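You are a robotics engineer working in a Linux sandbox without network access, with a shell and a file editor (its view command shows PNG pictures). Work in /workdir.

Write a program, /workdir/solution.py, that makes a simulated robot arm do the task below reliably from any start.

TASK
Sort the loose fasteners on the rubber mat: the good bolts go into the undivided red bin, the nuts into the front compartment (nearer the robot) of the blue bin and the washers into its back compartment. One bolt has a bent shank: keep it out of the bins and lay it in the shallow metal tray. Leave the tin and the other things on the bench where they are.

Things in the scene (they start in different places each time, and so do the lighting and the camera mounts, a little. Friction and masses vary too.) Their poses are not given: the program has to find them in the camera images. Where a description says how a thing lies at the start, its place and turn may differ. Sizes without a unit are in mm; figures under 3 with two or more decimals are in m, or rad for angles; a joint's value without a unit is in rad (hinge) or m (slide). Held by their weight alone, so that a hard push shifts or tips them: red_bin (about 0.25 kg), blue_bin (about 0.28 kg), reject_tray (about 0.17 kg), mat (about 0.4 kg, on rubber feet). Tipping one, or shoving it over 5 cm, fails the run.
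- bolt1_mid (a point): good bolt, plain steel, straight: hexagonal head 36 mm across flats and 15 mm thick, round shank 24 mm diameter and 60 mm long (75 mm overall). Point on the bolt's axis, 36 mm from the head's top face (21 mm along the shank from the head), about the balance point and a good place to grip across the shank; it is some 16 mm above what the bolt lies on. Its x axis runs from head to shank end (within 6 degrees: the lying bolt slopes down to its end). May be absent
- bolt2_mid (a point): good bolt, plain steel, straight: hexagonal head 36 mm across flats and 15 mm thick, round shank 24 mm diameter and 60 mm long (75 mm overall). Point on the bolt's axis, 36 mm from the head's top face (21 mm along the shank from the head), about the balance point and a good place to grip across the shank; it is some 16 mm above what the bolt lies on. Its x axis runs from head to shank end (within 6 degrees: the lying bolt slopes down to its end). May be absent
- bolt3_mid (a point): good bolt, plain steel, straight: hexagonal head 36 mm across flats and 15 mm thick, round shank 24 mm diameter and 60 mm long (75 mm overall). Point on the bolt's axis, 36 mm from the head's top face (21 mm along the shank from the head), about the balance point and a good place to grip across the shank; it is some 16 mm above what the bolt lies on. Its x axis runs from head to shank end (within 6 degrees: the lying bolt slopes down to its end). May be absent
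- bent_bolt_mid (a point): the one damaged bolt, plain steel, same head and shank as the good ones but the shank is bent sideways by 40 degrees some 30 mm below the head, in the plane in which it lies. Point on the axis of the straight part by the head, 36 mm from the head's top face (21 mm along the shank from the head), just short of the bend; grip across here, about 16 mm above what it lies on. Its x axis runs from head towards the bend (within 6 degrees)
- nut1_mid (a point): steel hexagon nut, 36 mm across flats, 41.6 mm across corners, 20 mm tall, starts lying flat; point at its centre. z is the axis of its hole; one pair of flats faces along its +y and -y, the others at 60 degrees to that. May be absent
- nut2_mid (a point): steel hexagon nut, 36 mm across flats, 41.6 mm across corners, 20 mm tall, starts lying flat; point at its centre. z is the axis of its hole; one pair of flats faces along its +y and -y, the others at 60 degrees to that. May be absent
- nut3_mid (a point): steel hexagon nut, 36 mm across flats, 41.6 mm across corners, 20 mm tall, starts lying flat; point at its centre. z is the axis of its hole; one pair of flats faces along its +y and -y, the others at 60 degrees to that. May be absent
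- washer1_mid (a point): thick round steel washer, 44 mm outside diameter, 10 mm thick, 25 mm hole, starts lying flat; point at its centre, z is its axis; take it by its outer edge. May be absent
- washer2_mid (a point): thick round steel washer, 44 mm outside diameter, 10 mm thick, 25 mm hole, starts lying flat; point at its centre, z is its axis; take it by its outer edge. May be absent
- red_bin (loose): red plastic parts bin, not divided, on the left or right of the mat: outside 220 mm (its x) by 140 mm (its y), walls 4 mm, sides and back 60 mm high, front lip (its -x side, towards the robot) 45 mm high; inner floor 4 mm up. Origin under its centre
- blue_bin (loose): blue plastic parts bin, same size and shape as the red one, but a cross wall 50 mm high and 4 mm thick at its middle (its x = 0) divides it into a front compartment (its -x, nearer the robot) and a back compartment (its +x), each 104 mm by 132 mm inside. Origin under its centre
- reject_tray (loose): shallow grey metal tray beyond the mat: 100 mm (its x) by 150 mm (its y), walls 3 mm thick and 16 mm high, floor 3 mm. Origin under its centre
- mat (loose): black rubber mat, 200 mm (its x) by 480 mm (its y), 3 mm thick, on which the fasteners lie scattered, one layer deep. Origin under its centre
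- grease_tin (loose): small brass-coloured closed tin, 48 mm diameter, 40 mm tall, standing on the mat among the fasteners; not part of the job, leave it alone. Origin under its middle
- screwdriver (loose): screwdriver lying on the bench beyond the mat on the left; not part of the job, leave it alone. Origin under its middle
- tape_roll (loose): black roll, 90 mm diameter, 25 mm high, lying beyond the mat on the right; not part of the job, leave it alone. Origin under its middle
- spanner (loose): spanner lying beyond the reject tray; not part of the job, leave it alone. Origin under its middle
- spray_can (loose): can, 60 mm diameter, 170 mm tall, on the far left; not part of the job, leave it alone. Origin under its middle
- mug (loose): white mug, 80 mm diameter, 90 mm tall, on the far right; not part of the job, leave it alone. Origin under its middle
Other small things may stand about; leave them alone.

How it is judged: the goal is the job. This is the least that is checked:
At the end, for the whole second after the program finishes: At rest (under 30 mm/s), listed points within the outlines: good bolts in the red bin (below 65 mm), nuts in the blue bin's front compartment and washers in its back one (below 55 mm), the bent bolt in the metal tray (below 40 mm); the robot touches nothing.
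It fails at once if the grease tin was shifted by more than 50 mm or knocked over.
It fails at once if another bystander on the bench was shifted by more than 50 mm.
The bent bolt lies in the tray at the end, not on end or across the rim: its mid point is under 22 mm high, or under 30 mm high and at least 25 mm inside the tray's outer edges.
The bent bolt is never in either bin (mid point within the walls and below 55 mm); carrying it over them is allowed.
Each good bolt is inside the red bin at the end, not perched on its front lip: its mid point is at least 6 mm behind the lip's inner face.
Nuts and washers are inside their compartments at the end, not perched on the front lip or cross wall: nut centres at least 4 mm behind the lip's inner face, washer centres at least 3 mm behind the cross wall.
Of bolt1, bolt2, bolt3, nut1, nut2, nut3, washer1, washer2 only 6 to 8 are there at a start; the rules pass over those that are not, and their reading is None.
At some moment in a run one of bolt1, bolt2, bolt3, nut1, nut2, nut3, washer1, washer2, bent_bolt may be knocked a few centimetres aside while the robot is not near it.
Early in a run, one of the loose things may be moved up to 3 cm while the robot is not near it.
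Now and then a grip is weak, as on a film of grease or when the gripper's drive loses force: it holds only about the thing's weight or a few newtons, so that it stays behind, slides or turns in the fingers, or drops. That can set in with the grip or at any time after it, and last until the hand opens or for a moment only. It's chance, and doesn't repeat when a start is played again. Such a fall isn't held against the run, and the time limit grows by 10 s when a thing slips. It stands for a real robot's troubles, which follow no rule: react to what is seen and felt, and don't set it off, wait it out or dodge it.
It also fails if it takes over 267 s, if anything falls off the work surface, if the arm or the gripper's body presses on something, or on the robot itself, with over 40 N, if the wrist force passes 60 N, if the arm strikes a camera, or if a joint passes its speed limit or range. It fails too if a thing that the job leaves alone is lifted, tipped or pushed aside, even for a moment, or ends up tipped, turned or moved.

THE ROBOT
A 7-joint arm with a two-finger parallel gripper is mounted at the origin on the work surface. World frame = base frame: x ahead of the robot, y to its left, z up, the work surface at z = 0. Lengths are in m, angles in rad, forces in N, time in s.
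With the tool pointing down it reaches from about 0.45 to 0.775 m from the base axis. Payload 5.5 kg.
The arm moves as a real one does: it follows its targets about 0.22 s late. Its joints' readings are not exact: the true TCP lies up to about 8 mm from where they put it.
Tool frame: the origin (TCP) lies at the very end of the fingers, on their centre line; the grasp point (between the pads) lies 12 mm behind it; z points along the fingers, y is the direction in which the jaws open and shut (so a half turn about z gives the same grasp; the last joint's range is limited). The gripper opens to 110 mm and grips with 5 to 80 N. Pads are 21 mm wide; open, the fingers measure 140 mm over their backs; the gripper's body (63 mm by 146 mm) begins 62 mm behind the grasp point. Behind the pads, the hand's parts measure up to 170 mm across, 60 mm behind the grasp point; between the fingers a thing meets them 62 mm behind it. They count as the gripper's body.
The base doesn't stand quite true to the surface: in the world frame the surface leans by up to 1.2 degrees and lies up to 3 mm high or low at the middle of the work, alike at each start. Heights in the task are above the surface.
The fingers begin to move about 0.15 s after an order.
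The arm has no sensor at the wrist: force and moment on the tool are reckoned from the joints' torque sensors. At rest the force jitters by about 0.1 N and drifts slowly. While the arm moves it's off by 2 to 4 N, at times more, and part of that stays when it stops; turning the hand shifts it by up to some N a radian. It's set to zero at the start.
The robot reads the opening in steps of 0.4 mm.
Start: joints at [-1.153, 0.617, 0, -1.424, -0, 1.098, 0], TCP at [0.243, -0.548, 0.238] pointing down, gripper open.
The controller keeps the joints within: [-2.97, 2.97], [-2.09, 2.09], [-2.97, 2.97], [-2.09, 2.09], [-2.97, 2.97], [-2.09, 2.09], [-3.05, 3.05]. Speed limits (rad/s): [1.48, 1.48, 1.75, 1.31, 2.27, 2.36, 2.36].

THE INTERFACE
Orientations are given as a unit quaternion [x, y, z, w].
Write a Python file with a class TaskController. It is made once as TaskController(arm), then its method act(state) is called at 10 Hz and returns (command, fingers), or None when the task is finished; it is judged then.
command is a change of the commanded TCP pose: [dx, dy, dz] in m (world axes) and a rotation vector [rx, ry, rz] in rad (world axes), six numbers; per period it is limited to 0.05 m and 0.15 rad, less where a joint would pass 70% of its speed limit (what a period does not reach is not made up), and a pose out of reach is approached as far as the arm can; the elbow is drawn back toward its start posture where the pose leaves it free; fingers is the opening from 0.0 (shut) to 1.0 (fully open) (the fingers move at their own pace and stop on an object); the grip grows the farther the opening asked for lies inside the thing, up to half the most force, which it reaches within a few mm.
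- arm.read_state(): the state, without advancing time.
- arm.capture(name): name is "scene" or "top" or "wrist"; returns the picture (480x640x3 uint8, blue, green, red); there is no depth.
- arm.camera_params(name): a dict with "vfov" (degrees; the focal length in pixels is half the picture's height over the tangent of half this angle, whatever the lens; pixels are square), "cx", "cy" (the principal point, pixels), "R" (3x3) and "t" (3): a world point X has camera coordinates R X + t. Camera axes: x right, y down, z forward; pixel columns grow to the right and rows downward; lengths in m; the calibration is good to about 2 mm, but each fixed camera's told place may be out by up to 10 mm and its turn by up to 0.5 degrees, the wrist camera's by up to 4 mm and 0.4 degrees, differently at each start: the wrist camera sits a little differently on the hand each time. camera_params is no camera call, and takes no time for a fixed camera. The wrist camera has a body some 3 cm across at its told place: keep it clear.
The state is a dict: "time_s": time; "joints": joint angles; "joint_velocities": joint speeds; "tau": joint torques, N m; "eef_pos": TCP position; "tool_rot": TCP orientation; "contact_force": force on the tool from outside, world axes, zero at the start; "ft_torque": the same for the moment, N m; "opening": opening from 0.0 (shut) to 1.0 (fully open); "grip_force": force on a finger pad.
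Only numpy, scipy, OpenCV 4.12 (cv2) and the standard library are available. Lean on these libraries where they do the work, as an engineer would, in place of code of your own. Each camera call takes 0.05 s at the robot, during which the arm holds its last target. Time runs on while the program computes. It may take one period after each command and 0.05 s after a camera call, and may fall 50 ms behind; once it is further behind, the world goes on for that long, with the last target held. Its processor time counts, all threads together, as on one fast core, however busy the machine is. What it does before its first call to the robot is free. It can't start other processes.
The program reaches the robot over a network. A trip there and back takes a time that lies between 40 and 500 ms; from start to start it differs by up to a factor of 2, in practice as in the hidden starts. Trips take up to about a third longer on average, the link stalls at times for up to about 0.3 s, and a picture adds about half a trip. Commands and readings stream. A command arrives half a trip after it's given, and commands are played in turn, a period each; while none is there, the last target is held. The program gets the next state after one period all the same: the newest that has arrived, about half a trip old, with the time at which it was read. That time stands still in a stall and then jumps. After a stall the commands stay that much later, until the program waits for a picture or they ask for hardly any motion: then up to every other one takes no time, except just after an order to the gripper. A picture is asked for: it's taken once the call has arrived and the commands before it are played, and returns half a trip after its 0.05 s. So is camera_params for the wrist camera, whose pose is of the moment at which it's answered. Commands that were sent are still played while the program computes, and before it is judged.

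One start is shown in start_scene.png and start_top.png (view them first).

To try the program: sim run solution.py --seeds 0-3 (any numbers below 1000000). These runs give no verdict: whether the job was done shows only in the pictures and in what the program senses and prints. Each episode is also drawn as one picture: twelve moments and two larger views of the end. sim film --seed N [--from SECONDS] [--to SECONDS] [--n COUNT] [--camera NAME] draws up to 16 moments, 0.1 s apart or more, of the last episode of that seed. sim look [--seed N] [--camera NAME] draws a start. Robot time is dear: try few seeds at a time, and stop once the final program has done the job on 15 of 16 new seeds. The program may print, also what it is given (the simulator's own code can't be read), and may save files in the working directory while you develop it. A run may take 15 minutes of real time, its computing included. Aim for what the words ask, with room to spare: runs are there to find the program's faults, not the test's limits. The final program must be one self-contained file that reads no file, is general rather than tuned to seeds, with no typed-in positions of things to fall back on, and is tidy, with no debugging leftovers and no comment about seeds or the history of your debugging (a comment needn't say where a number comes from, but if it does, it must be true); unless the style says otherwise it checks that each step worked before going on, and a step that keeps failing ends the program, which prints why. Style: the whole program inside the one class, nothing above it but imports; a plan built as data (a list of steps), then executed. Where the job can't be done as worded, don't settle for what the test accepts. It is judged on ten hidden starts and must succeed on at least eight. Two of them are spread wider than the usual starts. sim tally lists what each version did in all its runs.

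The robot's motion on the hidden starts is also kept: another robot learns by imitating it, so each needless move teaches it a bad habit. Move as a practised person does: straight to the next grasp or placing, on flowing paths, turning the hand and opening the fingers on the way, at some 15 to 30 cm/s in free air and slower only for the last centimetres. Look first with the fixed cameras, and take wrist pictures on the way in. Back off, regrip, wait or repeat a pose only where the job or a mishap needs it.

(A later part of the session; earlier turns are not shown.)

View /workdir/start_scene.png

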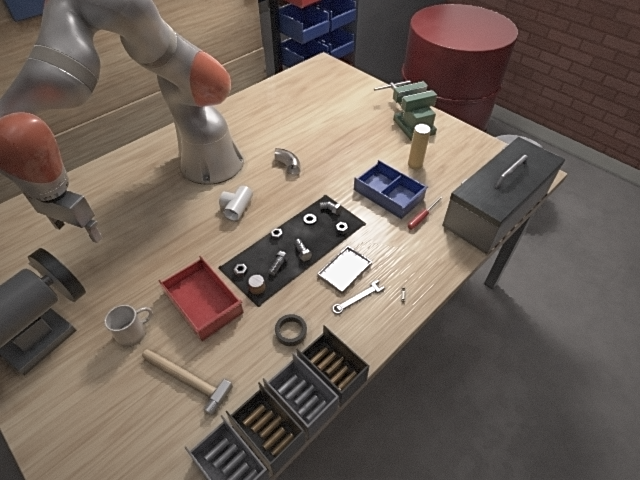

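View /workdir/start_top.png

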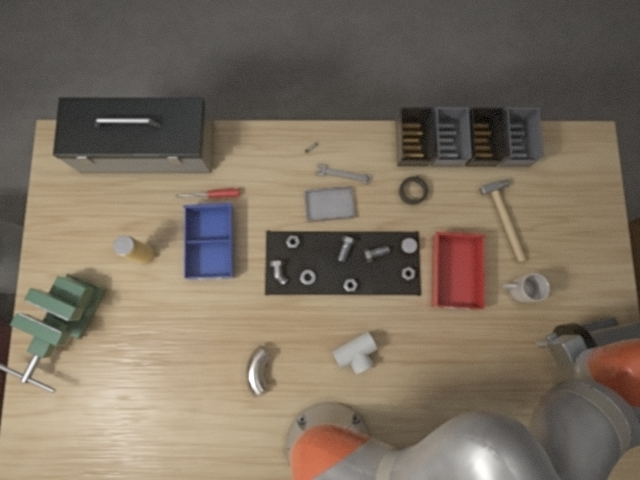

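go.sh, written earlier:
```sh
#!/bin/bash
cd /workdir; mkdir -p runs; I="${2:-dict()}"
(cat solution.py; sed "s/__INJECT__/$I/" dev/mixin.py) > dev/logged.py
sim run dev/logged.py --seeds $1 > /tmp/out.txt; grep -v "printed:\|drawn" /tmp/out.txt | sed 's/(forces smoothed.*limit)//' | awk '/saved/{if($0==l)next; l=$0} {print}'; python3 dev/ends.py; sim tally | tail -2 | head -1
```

```bash
cd /workdir && sed -n 1,420p solution.py
```

```bash
cd /workdir && sed -n 420,800p solution.py
```

```bash
cd /workdir && sed -n 800,1200p solution.py
```

```bash
cd /workdir && for f in go.sh mixin.py show.py surv.py fallen.py ed.py ends.py; do echo "## $f"; cat dev/$f; done; sim tally | tail -30
```

```text
from collections import deque

import cv2
import numpy as np
from scipy.optimize import linear_sum_assignment
from scipy.spatial.transform import Rotation


class TaskController:
    """Sorts bolts, nuts and washers from the mat into the bins, and the bent bolt into the tray.

    The top camera lists the things, and from that a plan of (action, part) steps is built and
    executed. On the way in to every grasp and placing one wrist picture gives the exact pose.
    A step that fails is planned again; one that keeps failing ends the program.

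    A pose is (x, y, z, yaw). For a thing it is the point of its support under its grip point; for
    the hand it is the TCP, pointing down, with the jaws along its y and the camera on its +x side.
    """

    class Mishap(Exception):
        """A step did not work; the message says why."""

    # Length, width, height and floor thickness of the mat and the containers.
    BOXES = {"mat": (0.200, 0.480, 0.003, 0.003), "red": (0.220, 0.140, 0.060, 0.004),
             "blue": (0.220, 0.140, 0.060, 0.004), "tray": (0.100, 0.150, 0.016, 0.003)}
    # Diameter and height of the tall bystanders, and the side of the bench on which they stand.
    TALL = {"can": (0.060, 0.170, 1), "mug": (0.080, 0.090, -1)}
    # Where each kind goes: the container, and the middle (x) and half sizes of the space in it.
    HOMES = {"bolt": ("red", 0.0, (0.106, 0.066)), "nut": ("blue", -0.054, (0.052, 0.066)),
             "washer": ("blue", 0.054, (0.052, 0.066)), "bent": ("tray", 0.0, (0.047, 0.072))}

    PERIOD, STROKE, FINGER, PAD = 0.1, 0.110, 0.015, 0.021
    SHOULDER, UPPER_ARM, FOREARM, HAND = 0.360, 0.420, 0.400, 0.284
    JOINT_RATES = 0.6 * np.array([1.48, 1.48, 1.31, 2.36, 2.36])    # joints 1, 2, 4, 6 and 7
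    # Share of each of the latest commands, newest first, that the arm has yet to run when a
    # picture is taken, and in the state that comes with the picture.
    LAG = np.array([[0.975, 0.64, 0.295, 0.12, 0.045, 0.016], [0.76, 0.375, 0.157, 0.06, 0.022, 0.007]])
    SPEED, SINK, CREEP, ACCELERATION, TURN_RATE = 0.28, 0.14, 0.05, 0.8, 1.3
    APEX, HOVER, LOOKOUT = 0.135, 0.082, 0.170                      # TCP heights above the bench
    TOUCH = 10.0                                                    # force that ends a descent
    CELL, HALF = 0.002, 25                                          # map pixel; template radius in pixels
    RELEASE = 0.007                                                 # how far the jaws open to let go
    TRIES = 6

    def __init__(self, arm):
        cv2.setNumThreads(1)
        self.models = self.make_models()
        self.templates = self.make_templates()
        self.arm = arm
        self.state = None
        self.target = self.rest = self.attitude = None              # the commanded hand pose
        self.recent = deque(np.zeros((6, 4)), 6)                    # the latest changes of the target
        self.gap = self.STROKE                                      # the commanded opening
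        self.top = self.first_picture = self.wrist = None
        self.top_shift, self.top_errors = np.zeros(2), []
        # The bench's height and two slopes, as the normal equations of a least-squares fit.
        self.floor_information, self.floor_evidence = np.diag(np.array([0.008, 0.015, 0.015]) ** -2), np.zeros(3)
        self.things, self.parts, self.held = {}, [], None
        self.job = self.run()

    def act(self, state):
        self.state = state
        return next(self.job, None)

    # ---------------------------------------------------------------- the plan

    def run(self):
        self.target = self.rest = self.hand_pose()
        self.attitude = Rotation.from_quat(self.state["tool_rot"])
        try:
            self.survey()
        except self.Mishap as mishap:
            print(f"Stopped: {mishap}.")
            return
        plan = self.make_plan()
        while plan:
            action, part = plan.pop(0)
            try:
                yield from action(part)
            except self.Mishap as mishap:
                part["failures"] += 1
                print(f"{self.state['time_s']:.1f} s, {action.__name__} {self.kind(part)}: {mishap}.")
                if part["failures"] >= self.TRIES:
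                    print(f"Stopped: this {self.kind(part)} failed {self.TRIES} times.")
                    yield from self.rise()
                    return
                plan = self.make_plan(first=part)
            if any(all(part is not planned for _, planned in plan) for part in self.unsorted()):
                plan = self.make_plan(first=self.held and self.held["part"])
        print(f"Done: {len(self.parts)} parts sorted.")

    def make_plan(self, first=None):
        """Steps for the unsorted parts: the nearest next, hemmed-in ones later, the bent bolt last."""
        waiting, plan, here = self.unsorted(), [], self.target[:2]
        rooms = {id(part): self.choose_grip(part)["room"] for part in waiting}

        def cost(part):
            # Nuts and washers show the bench's height, so the work starts with one of them.
            blind = not plan and not self.top_errors and "hole" not in self.models[part["model"]]
            return (part["put off"], part is not first, self.kind(part) == "bent", rooms[id(part)] < 0.004, blind,
                    np.linalg.norm(part["pose"][:2] - here))

        while waiting:
            part = min(waiting, key=cost)
            waiting = [other for other in waiting if other is not part]
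            actions = [self.find] * part["lost"] + [self.pick, self.place]
            if self.held and self.held["part"] is part:
                actions = [self.place]
            plan += [(action, part) for action in actions]
            here = self.things[self.HOMES[self.kind(part)][0]]["pose"][:2]
        return plan + [(self.finish, part) for _, part in plan[-1:]]

    def kind(self, part):
        return self.models[part["model"]]["kind"]

    def unsorted(self):
        return [part for part in self.parts if not part["sorted"]]

    # --------------------------------------------------------------- the steps

    def survey(self):
        """Lists everything from the top camera, and calibrates the wrist camera on the fingers."""
        params = self.arm.camera_params("top")
        self.top = self.lens(params) @ np.column_stack([params["R"], params["t"]])
        picture = self.first_picture = self.top_picture()
        self.calibrate_wrist()
        for name in self.BOXES:
            corner, extent = (0.3, -0.65), (0.65, 1.3)
            if name == "tray":
                corner, extent = self.things["mat"]["pose"][:2] + (0.1, -0.35), (0.25, 0.7)
            score, pose = self.match_shape(picture, name, corner, extent)
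            if score < 0.25:
                raise self.Mishap(f"the top camera does not show '{name}'")
            self.things[name] = dict(model=name, pose=pose, rough=True)
        for name, (_, _, side) in self.TALL.items():
            beside = max((self.things[bin_]["pose"] for bin_ in ("red", "blue")), key=lambda pose: side * pose[1])
            score, pose = self.match_shape(picture, name, beside[:2] + (-0.2, 0.15 * side - 0.12), (0.4, 0.24))
            if score > 0.2:
                self.things[name] = dict(model=name, pose=pose, rough=True)
        found = self.scan_mat(picture, 0.0)
        if len(found) < 3:
            raise self.Mishap("the top camera shows no fasteners on the mat")
        # There is one tin and one bent bolt: each is the thing that looks most like it and least like a good part.
        good = ("bolt", "nut", "washer")
        for kind in ("tin", "bent"):
            found.sort(key=lambda rivals: self.reading(rivals, kind)["score"] - self.reading(rivals, *good)["score"])
            seen = self.reading(found.pop(), kind)
            if kind == "tin":
                self.things["tin"] = seen
            else:
                self.add_part(seen)
        for rivals in found:
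            self.add_part(self.reading(rivals, *good))

    def pick(self, part):
        """Goes in to the part, fixes its pose from a wrist picture and grips it."""
        if part["sorted"]:
            return
        grip = self.choose_grip(part)
        yield from self.travel(grip["pose"], self.HOVER, grip["gap"])
        view = yield from self.look()
        clutter = self.locate(view, part, 0.06)
        if part["sorted"]:
            return
        grip = self.choose_grip(part, clutter)
        if grip["room"] < -0.002:
            part["put off"] += 1
            raise self.Mishap("there is no room for the fingers")
        self.gap = grip["gap"]
        if (yield from self.descend(grip["pose"], 0.001 * self.models[part["model"]]["settle"])) > 0.007:
            raise self.Mishap("the fingers landed on something")
        yield from self.close_fingers()
        width = self.opening()
        if abs(width - grip["width"]) > 0.006:
            yield from self.let_go(max(grip["gap"], width + self.RELEASE))
            raise self.Mishap(f"the fingers closed to {width * 1000:.0f} mm")
        self.held = dict(part=part, width=width, pose=self.relative(part["pose"], self.target), last=self.target)

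    def place(self, part):
        """Carries the part to a free spot of its container, lowers it and lets go."""
        if part["sorted"]:
            return
        name = self.HOMES[self.kind(part)][0]
        box = self.things[name]
        spot = self.choose_spot(part)
        offset = self.relative(spot, box["pose"])
        yield from self.travel(spot, self.HOVER + 0.005, 0.0)
        view = yield from self.look()
        if not self.fit_box(view, name):
            self.refind_box(name)
            raise self.Mishap("its container is not where it was")
        clutter, shifted = self.surprises(view, name)
        spot = self.choose_spot(part, None if len(clutter) else self.compose(box["pose"], offset), clutter, shifted)
        short = yield from self.descend(spot, 0.006)
        if name != "tray" and short > 0.004 and self.target[2] - self.floor(spot) > 0.050:
            raise self.Mishap("it landed on the rim")
        part.update(pose=self.compose(self.target, self.held["pose"]), sorted=True, rough=False)
        part["pose"][2] = self.ground(part["pose"])
        gap, self.held = self.held["width"] + self.RELEASE, None
        yield from self.let_go(gap, survey=name != "tray")
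        if name == "tray" or short > 0.004:
            yield from self.inspect(part, landed_early=short > 0.004)

    def inspect(self, part, landed_early):
        """Checks on the way up that the part lies well within its container."""
        yield from self.travel(self.target, self.HOVER + 0.03, 0.07, onward=False)
        view = yield from self.look()
        part.update(sorted=False, fallen=landed_early)
        try:
            self.locate(view, part, 0.06)
        except self.Mishap:
            if landed_early:
                raise
            # Steel on steel can be too faint to see, but the part was felt all the way down.
            part.update(sorted=True, lost=False)
        if not part["sorted"]:
            part["fallen"] = True
            raise self.Mishap("it does not lie properly in its container")

    def find(self, part):
        """Looks for a stray part: where it was last, then wherever the top camera shows new steel."""
        if not part["lost"]:
            return
        spot, tried = part["pose"].copy(), []
        while len(tried) < 4:
            tried.append(spot[:2])
            yield from self.travel(np.append(spot[:3], self.target[3]), self.LOOKOUT, self.STROKE)
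            view = yield from self.look()
            try:
                self.locate(view, part, 0.13)
                return
            except self.Mishap:
                spot = self.new_steel(part, tried)
            if spot is None:
                yield from self.travel(self.rest, self.rest[2], self.gap, onward=False)
                spot = self.new_steel(part, tried)
            if spot is None:
                break
        if part["sure"]:
            part["put off"] += 1
            raise self.Mishap("it is nowhere to be seen")
        self.parts = [other for other in self.parts if other is not part]
        raise self.Mishap("it was a trick of the light")

    def finish(self, _):
        yield from self.rise()

    # ------------------------------------------------------------------ motion

    def hand_pose(self):
        x_axis = Rotation.from_quat(self.state["tool_rot"]).apply([-1, 0, 0])
        x, y, z = self.state["eef_pos"]
        bearing = np.arctan2(y, x)
        return np.array([x, y, z, bearing + self.wrap(np.arctan2(x_axis[1], x_axis[0]) - bearing)])

    def opening(self):
        return self.state["opening"] * self.STROKE

    def lean(self, poses):
        """How far the hand leans, wrist outward, to get at places just beyond its upright reach."""
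        radius = np.hypot(poses[..., 0], poses[..., 1])
        return (np.clip(radius, 0.425, 0.795) - radius) / self.HAND

    def hand_turn(self, pose):
        sideways = np.array([-pose[1], pose[0], 0]) / np.hypot(*pose[:2])
        return Rotation.from_rotvec(self.lean(pose) * sideways) * Rotation.from_euler("z", pose[3])

    def command(self, pose):
        """One period's command to the given hand pose."""
        attitude = self.hand_turn(pose) * Rotation.from_euler("y", np.pi)
        change = np.append(pose[:3] - self.target[:3], (attitude * self.attitude.inv()).as_rotvec())
        self.recent.appendleft(pose - self.target)
        self.target, self.attitude = pose.copy(), attitude
        yield change, min(self.gap / self.STROKE, 1.0)

    def joint_angles(self, poses):
        """Joints 1, 2, 4, 6 and 7 for hand poses, with the elbow up."""
        reach = np.hypot(poses[:, 0], poses[:, 1]) + self.HAND * self.lean(poses)
        rise = poses[:, 2] + self.HAND - self.SHOULDER
        a, b = self.UPPER_ARM, self.FOREARM
        elbow = np.arccos(np.clip((reach ** 2 + rise ** 2 - a * a - b * b) / (2 * a * b), -1, 1))
        shoulder = np.arctan2(reach, rise) - np.arctan2(b * np.sin(elbow), a + b * np.cos(elbow))
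        base = np.arctan2(poses[:, 1], poses[:, 0])
        return np.column_stack([base, shoulder, elbow, shoulder + elbow, poses[:, 3] - base])

    def timed(self, path, limits, start_speed, end_speed):
        """One pose per period along a dense path, within the speed, acceleration and joint limits."""
        steps = np.diff(path, axis=0)
        length = np.linalg.norm(steps * (1, 1, 1, 0.02), axis=1) + 1e-9
        heading = steps[:, :3] / length[:, None]
        curvature = np.linalg.norm(np.gradient(heading, axis=0), axis=1) / length + 1e-6
        slowest = np.column_stack([np.abs(np.diff(self.joint_angles(path), axis=0)) / self.JOINT_RATES,
                                   np.abs(steps[:, 3]) / self.TURN_RATE, length / limits[1:],
                                   length * np.sqrt(curvature / (1.5 * self.ACCELERATION))]).max(1)
        squares = np.append(start_speed, length / slowest) ** 2
        squares[-1] = min(squares[-1], end_speed ** 2)
        gain = 2 * self.ACCELERATION * np.append(0, np.cumsum(length))
        squares = np.minimum.accumulate(squares - gain) + gain
        squares = np.minimum.accumulate((squares + gain)[::-1])[::-1] - gain
        speed = np.sqrt(np.maximum(squares, 1e-8))
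        times = np.append(0, np.cumsum(2 * length / (speed[:-1] + speed[1:])))
        ticks = np.linspace(0, times[-1], int(np.ceil(times[-1] / self.PERIOD)) + 1)[1:]
        return np.column_stack([np.interp(ticks, times, column) for column in path.T])

    @staticmethod
    def curve(*controls):
        """Points along the Bezier curve with these control points."""
        u = np.linspace(0, 1, 61)[1:, None]
        while len(controls) > 1:
            controls = [(1 - u) * a + u * b for a, b in zip(controls, controls[1:])]
        return controls[0]

    def travel(self, goal, height, gap, onward=True):
        """Arcs up and over to `height` above the goal, turning the hand and setting the fingers on the way."""
        start, floor = self.target[:3], self.floor(goal)
        end = np.array([goal[0], goal[1], floor + height])
        across = end[:2] - start[:2]
        distance = np.linalg.norm(across)
        skyline = min(self.floor(start) + self.skyline(start), end[2])
        clear = max(start[2], skyline)
        pieces = [start[None]]
        if distance < 0.03:
            pieces.append(self.curve(start, np.append(start[:2], clear), np.append(start[:2], clear), end))
        else:
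            apex = max(floor + self.APEX, end[2]) if distance > 0.1 else max(end[2], clear) + 0.01
            lead = across / distance * min(0.1, 0.45 * distance)
            foot, crest = np.append(start[:2], clear), np.append(start[:2] + lead, max(apex, clear))
            brow = np.append(end[:2] - lead, apex)
            if clear > start[2] + 0.001:
                pieces.append(self.curve(start, foot))
            pieces.append(self.curve(foot, np.append(start[:2], crest[2]), crest, brow,
                                     np.append(end[:2] - 0.1 * lead, apex), end))
        points = np.vstack(pieces)
        radii = np.linalg.norm(points[:, :2], axis=1, keepdims=True)
        lack = min(0.45, radii[0, 0], radii[-1, 0]) - radii.min()       # bow out around the arm's base
        if lack > 0:
            ends = np.linalg.norm(points[:, :2] - start[:2], axis=1) * np.linalg.norm(points[:, :2] - end[:2], axis=1)
            points[:, :2] *= 1 + lack * (ends / ends[radii.argmin()])[:, None] / radii
        free = np.append(0, np.cumsum(np.linalg.norm(np.diff(points, axis=0), axis=1) * (points[1:, 2] >= skyline - 1e-6) + 1e-9))
        share = free / free[-1]
        share = 0.4 * share + 0.6 * share ** 2 * (3 - 2 * share)
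        path = np.column_stack([points, self.target[3] + share * (goal[3] - self.target[3])])
        limits = np.interp(free[-1] - free, (0.02, 0.12), (self.SINK, self.SPEED)) if onward else np.full(len(path), self.SPEED)
        for pose in self.timed(path, limits, 0.03, self.SINK if onward else 0.03):
            if pose[2] >= skyline - 1e-6:
                self.gap = gap
            yield from self.command(pose)
            yield from self.feel_grip()

    def descend(self, goal, within):
        """Lines up above what stands about and sinks until `within` the goal's height.

        Returns how far short of the goal a touch has stopped it."""
        start = self.target
        aside = np.linalg.norm((goal - start)[[0, 1, 3]] * (1, 1, 0.05))
        lined_up = goal.copy()
        lined_up[2] = min(max(self.floor(goal) + self.skyline(goal), goal[2] + 0.01), start[2] - 0.005)
        above = lined_up + (0, 0, min(0.6 * (start[2] - lined_up[2]), 2 * aside + 0.005), 0)
        path = np.vstack([start, self.curve(start, above, lined_up), self.curve(lined_up, goal)])
        limits = np.interp(path[:, 2] - goal[2], (0.008, 0.035), (self.CREEP, self.SINK))
        poses = list(self.timed(path, limits, 0.7 * self.SINK, 0.02))
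        calm = self.state["contact_force"][2]
        for pose in poses + [goal] * 10:
            if self.held and pose[2] - goal[2] < 0.03:
                self.gap = self.held["width"] - 0.0002      # a light grip yields if the part lands early
            yield from self.command(pose)
            yield from self.feel_grip()
            if self.state["contact_force"][2] - calm > self.TOUCH:
                yield from self.command(np.array([*pose[:2], self.state["eef_pos"][2] + 0.002, pose[3]]))
                break
            if self.state["eef_pos"][2] - goal[2] < within:
                break
        return self.target[2] - goal[2]

    def rise(self):
        if self.target[2] < self.floor(self.target) + self.HOVER - 0.005:
            yield from self.travel(self.target, self.HOVER, self.gap, onward=False)

    def close_fingers(self):
        """Shuts the fingers until they press on something or meet."""
        self.gap = 0.0
        for _ in range(15):
            before = self.opening()
            yield from self.command(self.target)
            force, stopped = self.state["grip_force"], abs(self.opening() - before) < 0.001
            if force > 25 or (force > 1 and stopped) or self.opening() < 0.002:
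                return

    def let_go(self, gap, survey=False):
        """Opens the fingers; the top camera can check the mat while they move."""
        self.gap = gap
        yield from self.command(self.target)
        if survey:
            self.update_parts(self.top_picture())
            self.state = self.arm.read_state()
        for _ in range(15):
            if self.opening() > gap - 0.004:
                return
            yield from self.command(self.target)

    def feel_grip(self):
        """Brakes and reports the mishap if the held part has left the fingers."""
        if not self.held:
            return
        part, here = self.held["part"], self.hand_pose()
        if self.opening() > self.held["width"] - 0.007:
            if self.state["grip_force"] > 1:
                self.held["last"] = here + self.recent[2] * (1.5, 1.5, 0, 0)       # where it would land
            if self.state["grip_force"] > 25:
                self.held["width"] = self.opening()
            return
        part["pose"] = self.compose(self.held["last"], self.held["pose"])
        fall = part["pose"][2] - self.ground(part["pose"])
        part["pose"][2] -= fall
        part.update(lost=bool(fall > 0.05), fallen=True, rough=False)
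        self.held = None
        yield from self.command(self.target + self.recent[0] * (0.4, 0.4, 0.2 * (self.recent[0][2] > 0), 0.4))
        raise self.Mishap("it slipped from the fingers")

    def look(self):
```

```text
    def look(self):
        """A wrist picture with its camera matrix and a mask of what the hand hides."""
        picture = self.arm.capture("wrist")
        self.state = self.arm.read_state()
        pose, expected = self.target - self.LAG @ np.array(self.recent)
        # If the arm is not where its lag puts it, the link has stalled and the picture's pose is unknown.
        if np.linalg.norm((self.hand_pose() - expected)[:3]) > 0.08 * np.linalg.norm((self.target - pose)[:3]) + 0.001:
            for _ in range(10):
                if np.abs(self.state["joint_velocities"]).max() < 0.04:
                    break
                yield from self.command(self.target)
            picture = self.arm.capture("wrist")
            self.state = self.arm.read_state()
            pose = self.hand_pose()
            if np.linalg.norm((pose - self.target)[:3]) > 0.004:
                self.target, self.attitude = pose.copy(), Rotation.from_quat(self.state["tool_rot"])
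        self.recent.extendleft(np.zeros((2, 4)))
        half = self.opening() / 2
        solids = [self.cuboid((-0.012, 0.012), (side * (half - 0.001), side * (half + 0.017)), (-0.001, 0.07))
                  for side in (1, -1)] + [self.cuboid((-0.03, 0.033), (-0.075, 0.075), (0.086, 0.1))]
        if self.held:
            model = self.models[self.held["part"]["model"]]
            held = [np.vstack([solid, solid * (1, 1, 0)]) if "hole" in model else solid for solid in model["solids"]]
            solids += [self.placed(1.1 * solid, self.held["pose"] - (0, 0, 0.002, 0)) for solid in held]
        hidden = np.zeros(picture.shape[:2], np.uint8)
        for solid in solids:
            cv2.fillConvexPoly(hidden, cv2.convexHull(np.int32(self.project(self.wrist, solid))), 1)
        hand = self.matrix(pose)
        hand[:3, :3] = self.hand_turn(pose).as_matrix()
        return dict(picture=picture, camera=self.wrist @ np.linalg.inv(hand), hidden=hidden)

    # ----------------------------------------------- choosing grips and spots

    def floor(self, point):
        """Height of the bench under a point, from the plane fitted to all heights seen so far."""
        return self.floor_terms(point) @ np.linalg.solve(self.floor_information, self.floor_evidence)

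    def floor_terms(self, point):
        return np.append(1, point[:2] - self.things["mat"]["pose"][:2])

    def within(self, points, name, margin=0.0):
        local = self.relative(points, self.things[name]["pose"])[..., :2]
        return (np.abs(local) < np.divide(self.BOXES[name][:2], 2) + margin).all(-1)

    def ground(self, point):
        """Height of whatever a part would lie on at this point."""
        return self.floor(point) + max(size[3] * self.within(point, name) for name, size in self.BOXES.items())

    def skyline(self, point):
        """TCP height above the bench from which the hand may move sideways here."""
        return 0.072 if self.within(point, "red", 0.06) or self.within(point, "blue", 0.06) else 0.052

    def floor_doubt(self, point):
        terms = self.floor_terms(point)
        return np.sqrt(terms @ np.linalg.solve(self.floor_information, terms))

    def note_height(self, point, error, sigma):
        """Tells the bench's plane that it lies higher by `error` at a point, unless that is past belief."""
        if abs(error) < 3.5 * np.hypot(self.floor_doubt(point), sigma):
            terms, height = self.floor_terms(point), self.floor(point) + error
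            self.floor_information += np.outer(terms, terms) / sigma ** 2
            self.floor_evidence += terms * height / sigma ** 2

    def footprints(self, thing):
        model = self.models[thing["model"]]
        return [self.placed(solid, thing["pose"])[:, :2] for solid in model.get("walls", model["solids"])]

    def room(self, poses, points, polygons, dots=()):
        """For each hand pose, the least distance from the hand's `points` to the obstacles; negative inside."""
        corner = poses[:, :2].mean(0) - 0.25
        size = int(0.5 / self.CELL)
        free = np.ones((size, size), np.uint8)
        for polygon in polygons:
            cells = np.int32(np.round((polygon - corner)[:, ::-1] / self.CELL * 8))
            cv2.fillConvexPoly(free, cv2.convexHull(cells), 0, shift=3)
        if len(dots):
            free[tuple(np.clip(np.int32(np.round((dots - corner) / self.CELL)), 0, size - 1).T)] = 0
        distance = np.minimum(cv2.distanceTransform(free, cv2.DIST_L2, 5), 50) - 2 * cv2.distanceTransform(1 - free, cv2.DIST_L2, 5)
        spots = np.complex64((poses[:, :1] - corner[0] + 1j * (poses[:, 1:2] - corner[1])) / self.CELL)
        spots = spots + np.complex64(np.exp(1j * poses[:, 3:])) * np.complex64(points @ (1, 1j) / self.CELL)
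        return cv2.remap(distance, spots.imag.copy(), spots.real.copy(), cv2.INTER_LINEAR).min(1) * self.CELL

    def finger_points(self, gap):
        across = gap / 2 + np.linspace(0, self.FINGER, 4)
        return self.cuboid(np.linspace(-self.PAD / 2, self.PAD / 2, 4), np.append(across, -across), [0])[:, :2]

    def awkwardness(self, poses):
        """Cost of hand poses: turning, nearing the last joint's limit or the arm's reach, and tall bystanders."""
        twist = np.abs(poses[:, 3] - np.arctan2(poses[:, 1], poses[:, 0]))
        cost = (0.002 * np.abs(poses[:, 3] - self.target[3]) + 0.002 * np.maximum(twist - 1.2, 0) + (twist > 2.7)
                + 0.3 * np.maximum(np.hypot(poses[:, 0], poses[:, 1]) - 0.77, 0))
        body = self.cuboid((-0.032, 0, 0.032), (-0.085, -0.04, 0.04, 0.085), [0])[:, :2]
        camera = self.circle(0.022, 6) + (0.073, -0.015)
        for name, points in (("mug", body), ("can", np.vstack([body, camera, self.circle(0.07, 10)]))):
            if name in self.things and np.linalg.norm(self.things[name]["pose"][:2] - poses[:, :2].mean(0)) < 0.3:
                room = self.room(poses, points, self.footprints(self.things[name]))
                cost += 0.2 * np.maximum(0.045 - room, 0) + 2 * np.maximum(0.015 - room, 0)
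        return cost

    def choose_grip(self, part, clutter=()):
        """The grip on a part that leaves the fingers room and turns the hand least."""
        model = self.models[part["model"]]
        obstacles = [polygon for thing in self.parts if thing is not part and not thing["lost"] for polygon in self.footprints(thing)]
        obstacles += [polygon for name in ("red", "blue", "tray") for polygon in self.footprints(self.things[name])]
        obstacles.append(self.circle(0.029, 16) + self.things["tin"]["pose"][:2])
        options = []
        for along, turn, every, width, penalty in model["grips"]:
            poses = np.array([self.compose(part["pose"], (along, 0, model["tips"], np.radians(angle)))
                              for angle in np.arange(turn - 540, 540, every)])
            poses = poses[np.abs(poses[:, 3] - self.target[3]) < np.pi + 0.2]
            twist = poses[:, 3] - np.arctan2(poses[:, 1], poses[:, 0])
            dip = np.abs(self.lean(poses)) * (self.PAD / 2 + np.abs(np.sin(twist)) * (width / 2 + 0.025))
            poses[:, 2] += dip
            cost = self.awkwardness(poses) + penalty + 2 * dip
            for play, risk in ((max(0.020, 0.052 - width), 0.0), (0.018, 0.002), (0.010, 0.005)):
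                room = self.room(poses, self.finger_points(width + play), obstacles, clutter)
                total = cost + risk - np.minimum(room, 0.010) - 2 * np.minimum(room, 0.003)
                best = total.argmin()
                options.append(dict(cost=total[best], pose=poses[best], room=room[best], width=width, gap=width + play))
        return min(options, key=lambda option: option["cost"])

    def choose_spot(self, part, near=None, clutter=(), shifted=False):
        """The hand pose for letting go, with part and open fingers clear of the walls and of earlier parts.

        The whole space is searched, or only the surroundings of the pose `near`. If the spot is crowded,
        or what lies there is uncertain because parts have `shifted`, the part is let go above the others."""
        name, middle, half = self.HOMES[self.kind(part)]
        model, space = self.models[part["model"]], self.compose(self.things[name]["pose"], (middle, 0, 0, 0))
        if near is None:
            grid = self.placed(self.cuboid(*(np.linspace(-r, r, 2 * int(r / 0.007) + 3) for r in np.subtract(half, 0.028)), [0]), space)
            yaws = space[3] + np.radians(15) * (np.arange(-7, 8) + np.round((self.target[3] - space[3]) / np.radians(15)))
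        else:
            steps = np.linspace(-0.009, 0.009, 7)
            grid, yaws = self.cuboid(steps, steps, [0]) + near[:3], near[3] + np.array([-0.1, 0, 0.1])
        poses = np.column_stack([np.repeat(grid, len(yaws), 0), np.tile(yaws, len(grid))])
        points = [self.finger_points(self.held["width"] + self.RELEASE)]
        for solid in model["solids"]:
            ring = cv2.convexHull(np.float32(self.placed(solid, self.held["pose"])[:, :2]))[:, 0]
            closed = np.vstack([ring, ring[:1]])
            points += [ring.mean(0), ring[::max(1, len(ring) // 8)], self.along(closed, np.arange(0, self.lengths(closed)[-1], 0.011))]
        points = np.vstack(points)
        outside = [self.placed(self.cuboid(xs, ys, [0]), space)[:, :2] for side in (1, -1)
                   for xs, ys in (((side * half[0], side * 0.2), (-0.2, 0.2)), ((-0.2, 0.2), (side * half[1], side * 0.2)))]
        walls = self.room(poses, points, outside)
        others = self.room(poses, points, [polygon for other in self.parts if other["sorted"] for polygon in self.footprints(other)], clutter)
        cost = self.awkwardness(poses) - 10 * np.minimum(walls, 0.007) - 2 * np.clip(others, 0, 0.007) + 0.02 * (others < 0.004)
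        if near is not None:
            cost += 0.2 * np.linalg.norm((poses - near)[:, :2], axis=1)
        elif sum(self.kind(other) == self.kind(part) for other in self.unsorted()) > 1:
            # Fill the space from one end, to leave room for the parts to come.
            cost += 0.2 * self.relative(poses, space)[:, np.argmax(half)] * (1 if name == "red" else np.sign(space[1]))
        else:
            cost -= 0.25 * np.minimum(np.minimum(walls, others), 0.022)
        best = cost.argmin()
        crowded = others[best] < 0.004 or shifted or (name != "tray" and any(other["lost"] for other in self.parts))
        drop = 0.0035 + self.floor_doubt(poses[best]) + crowded * model["pile"]
        poses[best, 2] = self.floor(poses[best]) + self.BOXES[name][3] + drop - self.held["pose"][2]
        return poses[best]

    # ------------------------------------------------------- keeping the scene

    def add_part(self, seen):
        self.parts.append({**seen, "sure": seen["score"] > 0.7, "sorted": False, "lost": False, "fallen": False,
                           "failures": 0, "put off": 0})

    def reading(self, rivals, *kinds):
        """The best of a thing's rival readings that is of one of these kinds."""
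        return next(rival for rival in rivals if self.kind(rival) in kinds)

    def top_camera(self):
        return self.top @ self.matrix(np.append(-self.top_shift, (0, 0)))

    def note_top_error(self, thing, pose):
        """Brings all that only the top camera has seen into line with a wrist fix of one thing."""
        error = pose[:2] - thing["pose"][:2]
        if thing["rough"] and np.linalg.norm(error) < 0.035:
            self.top_errors.append(error + self.top_shift)
            change = np.median(self.top_errors, axis=0) - self.top_shift
            self.top_shift += change
            for other in self.parts + list(self.things.values()):
                other["pose"][:2] += change * other["rough"]

    def top_picture(self):
        """A picture from the top camera in which the arm, and nothing else, is black."""
        picture = np.maximum(self.arm.capture("top"), 1)
        base, shoulder = self.state["joints"][:2]
        elbow = self.UPPER_ARM * np.array([np.sin(shoulder) * np.cos(base), np.sin(shoulder) * np.sin(base), np.cos(shoulder)])
        links = np.array([(0, 0, 0), (0, 0, self.SHOULDER), elbow + (0, 0, self.SHOULDER),
                          self.state["eef_pos"] + (0, 0, self.HAND), self.state["eef_pos"] + (0, 0, 0.04)])
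        for link in zip(links, links[1:]):
            girth = np.vstack([np.column_stack([self.circle(0.09, 8), np.zeros(8)]) + end for end in link])
            cv2.fillConvexPoly(picture, cv2.convexHull(np.int32(self.project(self.top_camera(), girth))), (0, 0, 0))
        return picture

    def top_view(self, picture, corner, shape):
        """Steel map of a top picture, the cells that are well clear of the arm, and all cells' positions."""
        view = self.rectify(picture, self.top_camera(), corner, shape, self.CELL)
        clear = cv2.erode(view[..., 0], np.ones((35, 35))) > 0
        return self.steel_map(view, 0.3), clear, self.cell_positions(corner, shape)

    def scan_mat(self, picture, margin):
        """The rival readings of each thing that a top picture shows on the mat or within `margin` of it."""
        mat = self.things["mat"]
        outline = self.footprints(mat)[0]
        corner = np.append(outline.min(0) - 0.07, self.floor(mat["pose"]) + 0.018)
        steel, area, points = self.top_view(picture, corner, np.int32((np.ptp(outline, axis=0) + 0.14) / self.CELL))
        area &= self.within(points, "mat", margin)
        for name in ("red", "blue", "tray"):
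            area &= ~self.within(points, name, 0.018)
        found = [rivals for rivals in self.match_parts(steel, corner, area) if rivals[0]["score"] > 0.62]
        for rivals in found:
            ground = self.ground(rivals[0]["pose"])
            for seen in rivals:
                seen["pose"][2], seen["rough"] = ground, True
        return found

    def update_parts(self, picture):
        """Follows parts that have been knocked aside, and adds any that was overlooked."""
        found = self.scan_mat(picture, 0.035)
        known = self.unsorted() + [self.things["tin"]]
        limit = 0.1
        cost = np.full((len(found), len(known)), limit)
        for i, j in np.ndindex(cost.shape):
            seen = self.reading(found[i], self.kind(known[j]))
            doubt = 0.05 * (1 - seen["score"]) + min(0.5 * (found[i][0]["score"] - seen["score"]), 0.06)
            cost[i, j] = min(np.linalg.norm(seen["pose"][:2] - known[j]["pose"][:2]) + doubt, limit)
        pairs = {i: known[j] for i, j in zip(*linear_sum_assignment(cost)) if cost[i, j] < limit}
        for i, rivals in enumerate(found):
            if i in pairs:
                seen = self.reading(rivals, self.kind(pairs[i]))
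                moved = np.linalg.norm(seen["pose"][:2] - pairs[i]["pose"][:2]) > 0.012
                if moved and seen["score"] > max(0.7, rivals[0]["score"] - 0.06):
                    pairs[i].update(model=seen["model"], pose=seen["pose"], rough=True, lost=False)
            elif rivals[0]["score"] > 0.75 and rivals[0]["model"] != "tin" and self.within(rivals[0]["pose"], "mat", -0.01):
                self.add_part(rivals[0])

    def refind_box(self, name):
        box = self.things[name]
        score, pose = self.match_shape(self.top_picture(), name, box["pose"][:2] - 0.06, (0.12, 0.12))
        if score > 0.25:
            box.update(pose=pose, rough=True)

    def new_steel(self, part, tried):
        """Pose of the nearest unexplained bit of steel in a new top picture, or None."""
        corner, shape = np.array([0.25, -0.7, 0.018]), (330, 700)
        steel, area, points = self.top_view(self.top_picture(), corner, shape)
        before = cv2.dilate(self.top_view(self.first_picture, corner, shape)[0], np.ones((5, 5)))
        steel = np.where(self.within(points, "mat", 0.01), steel, steel - before)
        steel *= ~self.covered([thing for thing in self.parts + [self.things["tin"]] if thing is not part], corner, shape)
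        blobs = cv2.morphologyEx(np.uint8((steel > 0.25) & area), cv2.MORPH_OPEN, np.ones((3, 3)))
        _, _, stats, centres = cv2.connectedComponentsWithStats(cv2.morphologyEx(blobs, cv2.MORPH_CLOSE, np.ones((7, 7))))
        spots = [corner[:2] + centre[::-1] * self.CELL for centre, size in zip(centres, stats[:, cv2.CC_STAT_AREA]) if 50 < size < 900]
        spots = [spot for spot in spots if 0.36 < np.linalg.norm(spot) < 0.84 and all(np.linalg.norm(spot - old) > 0.04 for old in tried)]
        if not spots:
            return None
        spot = min(spots, key=lambda spot: np.linalg.norm(spot - tried[0]))
        part["pose"] = np.array([*spot, self.ground(spot), part["pose"][3]])
        return part["pose"].copy()

    def covered(self, things, corner, shape):
        """Map cells that lie on or right beside the things."""
        mask = np.zeros(shape, np.uint8)
        for polygon in (polygon for thing in things for polygon in self.footprints(thing)):
            cv2.fillConvexPoly(mask, cv2.convexHull(np.int32(np.round((polygon - corner[:2])[:, ::-1] / self.CELL))), 1)
        return cv2.dilate(mask, cv2.getStructuringElement(cv2.MORPH_ELLIPSE, (9, 9))) > 0

    def fit_box(self, view, name):
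        """Corrects a container's pose from its rim in a wrist view; says whether the rim was found."""
        box = self.things[name]
        shade = cv2.GaussianBlur(self.likeness(view["picture"], name, 0.12), (0, 0), 1)
        start = np.array([*box["pose"][:2], self.floor(box["pose"]), box["pose"][3]])
        edges = self.outline(view["camera"], self.models[name], start, 0.006) if name == "tray" else self.models[name]["rim"]
        fits = []
        for reaches, slack in (((14, 8, 5), 0.006), ((70, 40, 20, 10, 5), 0.02)):
            fits.append(self.fit_edges(shade, view, edges, start, (slack, slack, 0.0001, 4 * slack), reaches))
            if fits[-1]["support"] > 0.8:
                break
        fit = max(fits, key=lambda fit: fit["support"] - 5 * np.linalg.norm((fit["pose"] - start)[:2]))
        if fit["support"] < 0.5:
            return False
        free = self.fit_edges(shade, view, edges, fit["pose"], (0.003, 0.003, 0.004, 0.01), (6, 3))
        if free["support"] > 0.9 and free["depth doubt"] < 0.001:
            fit = free
            self.note_height(fit["pose"], fit["pose"][2] - start[2] + 0.001, 0.002)    # rims look a little small
        if np.linalg.norm((fit["pose"] - start)[:2]) > 0.012 and not box["rough"]:
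            for part in self.parts:
                if part["sorted"] and self.within(part["pose"], name):
                    part["pose"] = self.compose(fit["pose"], self.relative(part["pose"], box["pose"]))
        box.update(pose=fit["pose"], rough=False)
        return True

    def surprises(self, view, name):
        """Points of steel in a bin where no part was put, and whether its parts have shifted at all."""
        if name == "tray":
            return (), False
        box = self.things[name]["pose"]
        corner, shape = np.append(box[:2] - 0.14, self.floor(box) + 0.022), (140, 140)
        flat = self.rectify(np.maximum(view["picture"], 1) * (1 - view["hidden"][..., None]), view["camera"], corner, shape, self.CELL)
        points, steel = self.cell_positions(corner, shape), self.steel_map(flat)
        inside = self.within(points, name, -0.01) & (cv2.erode(flat.max(2), np.ones((5, 5))) > 0)
        places = [self.covered([part], corner, shape) for part in self.parts if part["sorted"] and self.within(part["pose"], name)]
        gone = any((place & inside).sum() > 0.8 * place.sum() and steel[place].mean() < 0.03 for place in places)
        detailed = cv2.blur(np.abs(cv2.Laplacian(flat[..., 1], cv2.CV_32F)), (5, 5)) > 12      # unlike glare
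        clutter = self.patches(points, (steel > 0.6) & inside & detailed & ~np.any(places, axis=0))
        return (clutter, True) if len(clutter) > 30 else ((), gone)

    @staticmethod
    def patches(points, mask):
        """The points of a mask, without its specks and thin lines."""
        return points[cv2.morphologyEx(np.uint8(mask), cv2.MORPH_OPEN, np.ones((3, 3))) > 0]

    def locate(self, view, part, radius):
        """Sets the part's exact model and pose from a wrist view; returns the points of other steel around it."""
        guess = part["pose"].copy()
        for name in ("red", "blue", "tray"):
            if self.within(guess, name, 0.05):
                self.fit_box(view, name)
        span = max(radius, 0.07) + 0.05
        corner, shape = np.append(guess[:2] - span, self.ground(guess) + 0.018), (int(2 * span / self.CELL),) * 2
        points = self.cell_positions(corner, shape)
        shade, steel, thread = self.wrist_maps(view, corner, points)
        sights = []
        for rivals in self.match_parts(steel, corner, np.linalg.norm(points - guess[:2], axis=2) < span - 0.03, thread, part):
            near = np.linalg.norm(rivals[0]["pose"][:2] - guess[:2]) < radius + 0.01
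            if near or "sigma" in self.models[rivals[0]["model"]]:
                fits = [self.fit_part(shade, view, rival, corner[2]) for rival in rivals[:5 if near else 1]
                        if rival["score"] > rivals[0]["score"] - 0.15]
                # A part counts as another kind than before only on clearly better evidence.
                sights.append(max(fits, key=lambda fit: fit["merit"] + 0.12 * (self.kind(fit) == self.kind(part))))
        sights = [sight for sight in sights if sight["merit"] > self.models[sight["model"]]["merit"]]
        for sight in sights:
            if "sigma" in self.models[sight["model"]] and sight["support"] > 0.8 and sight["in view"] > 0.95 and not part["fallen"]:
                self.note_height(sight["pose"], sight["pose"][2] - self.ground(sight["pose"]), self.models[sight["model"]]["sigma"])
        for sight in sights:
            # A thing lies on the ground unless it is clearly seen to lie higher.
            if sight["pose"][2] < self.ground(sight["pose"]) + 0.007 or sight["in view"] < 0.8:
                self.slide(sight["pose"], sight["face"], self.ground(sight["pose"]), view["camera"])

        def worth(sight):
            away = np.linalg.norm(sight["pose"][:2] - guess[:2])
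            taken = any(np.linalg.norm(sight["pose"][:2] - other["pose"][:2]) < min(away, 0.015)
                        for other in self.parts if other is not part and not other["lost"])
            fitting = self.kind(sight) == self.kind(part) or (away < 0.02 and not part["fallen"] and sight["model"] != "tin")
            return (sight["merit"] - 2 * away) * (fitting and away < radius and not taken)

        best = max(sights, key=worth, default=None)
        if best is None or worth(best) <= 0:
            part["lost"] = True
            raise self.Mishap("the wrist camera does not show it")
        self.note_top_error(part, best["pose"])
        part.update(model=best["model"], pose=best["pose"], rough=False, sure=True, lost=False)
        part["sorted"] = self.at_home(part)
        tins = [sight for sight in sights if sight["model"] == "tin" and self.within(sight["pose"], "mat", 0.03)]
        if tins:
            self.things["tin"] = dict(tins[0], rough=False)
        return self.patches(points, (steel > 0.6) & ~self.within(points, "tray", 0.01) & ~self.covered([part] + tins, corner, shape))

    def wrist_maps(self, view, corner, points):
        """A wrist view's brightness with the threads filled in, and its maps of steel and of threads."""
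        shape, shown = points.shape[:2], 1 - view["hidden"]
        green, kernel = cv2.GaussianBlur(np.float32(view["picture"][..., 1]), (0, 0), 0.5), np.ones((5, 5))
        crests, roots = (cv2.morphologyEx(green, operation, kernel) for operation in (cv2.MORPH_CLOSE, cv2.MORPH_OPEN))
        ripple = cv2.medianBlur(cv2.convertScaleAbs((crests - roots) / (crests + 120), alpha=1600), 9)
        thread = np.float32(self.rectify(ripple * shown, view["camera"], corner, shape, self.CELL)) / 255
        picture = cv2.GaussianBlur(cv2.morphologyEx(view["picture"], cv2.MORPH_CLOSE, np.ones((3, 3))), (0, 0), 0.8)
        flat = self.rectify(picture * shown[..., None], view["camera"], corner, shape, self.CELL)
        steel = self.steel_map(flat) * ~self.within(points, "tray", 0.006)
        # In the tray a part shows as a patch darker than the grey around it.
        value = np.float32(flat.max(2))
        darkness = 1 - value / (cv2.morphologyEx(value, cv2.MORPH_CLOSE, np.ones((21, 21))) + 1)
        in_tray = self.within(points, "tray", -0.008) & (cv2.erode(value, kernel) > 0)
        steel[in_tray] = np.maximum(np.clip(4 * darkness - 0.2, 0, 1), thread)[in_tray]
        blue, green, red = cv2.split(picture)
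        return np.float32(cv2.min(cv2.min(blue, green), red)) / 255, steel, thread

    def fit_part(self, shade, view, rival, level):
        """Refines a reading that was made on the plane at height `level` against the picture's edges."""
        model = self.models[rival["model"]]
        face = np.vstack(model["solids"])[:, 2].mean() if "sigma" in model else 0.021
        pose = np.array([*rival["pose"][:2], level - face, rival["pose"][3]])
        self.slide(pose, face, self.ground(pose), view["camera"])
```

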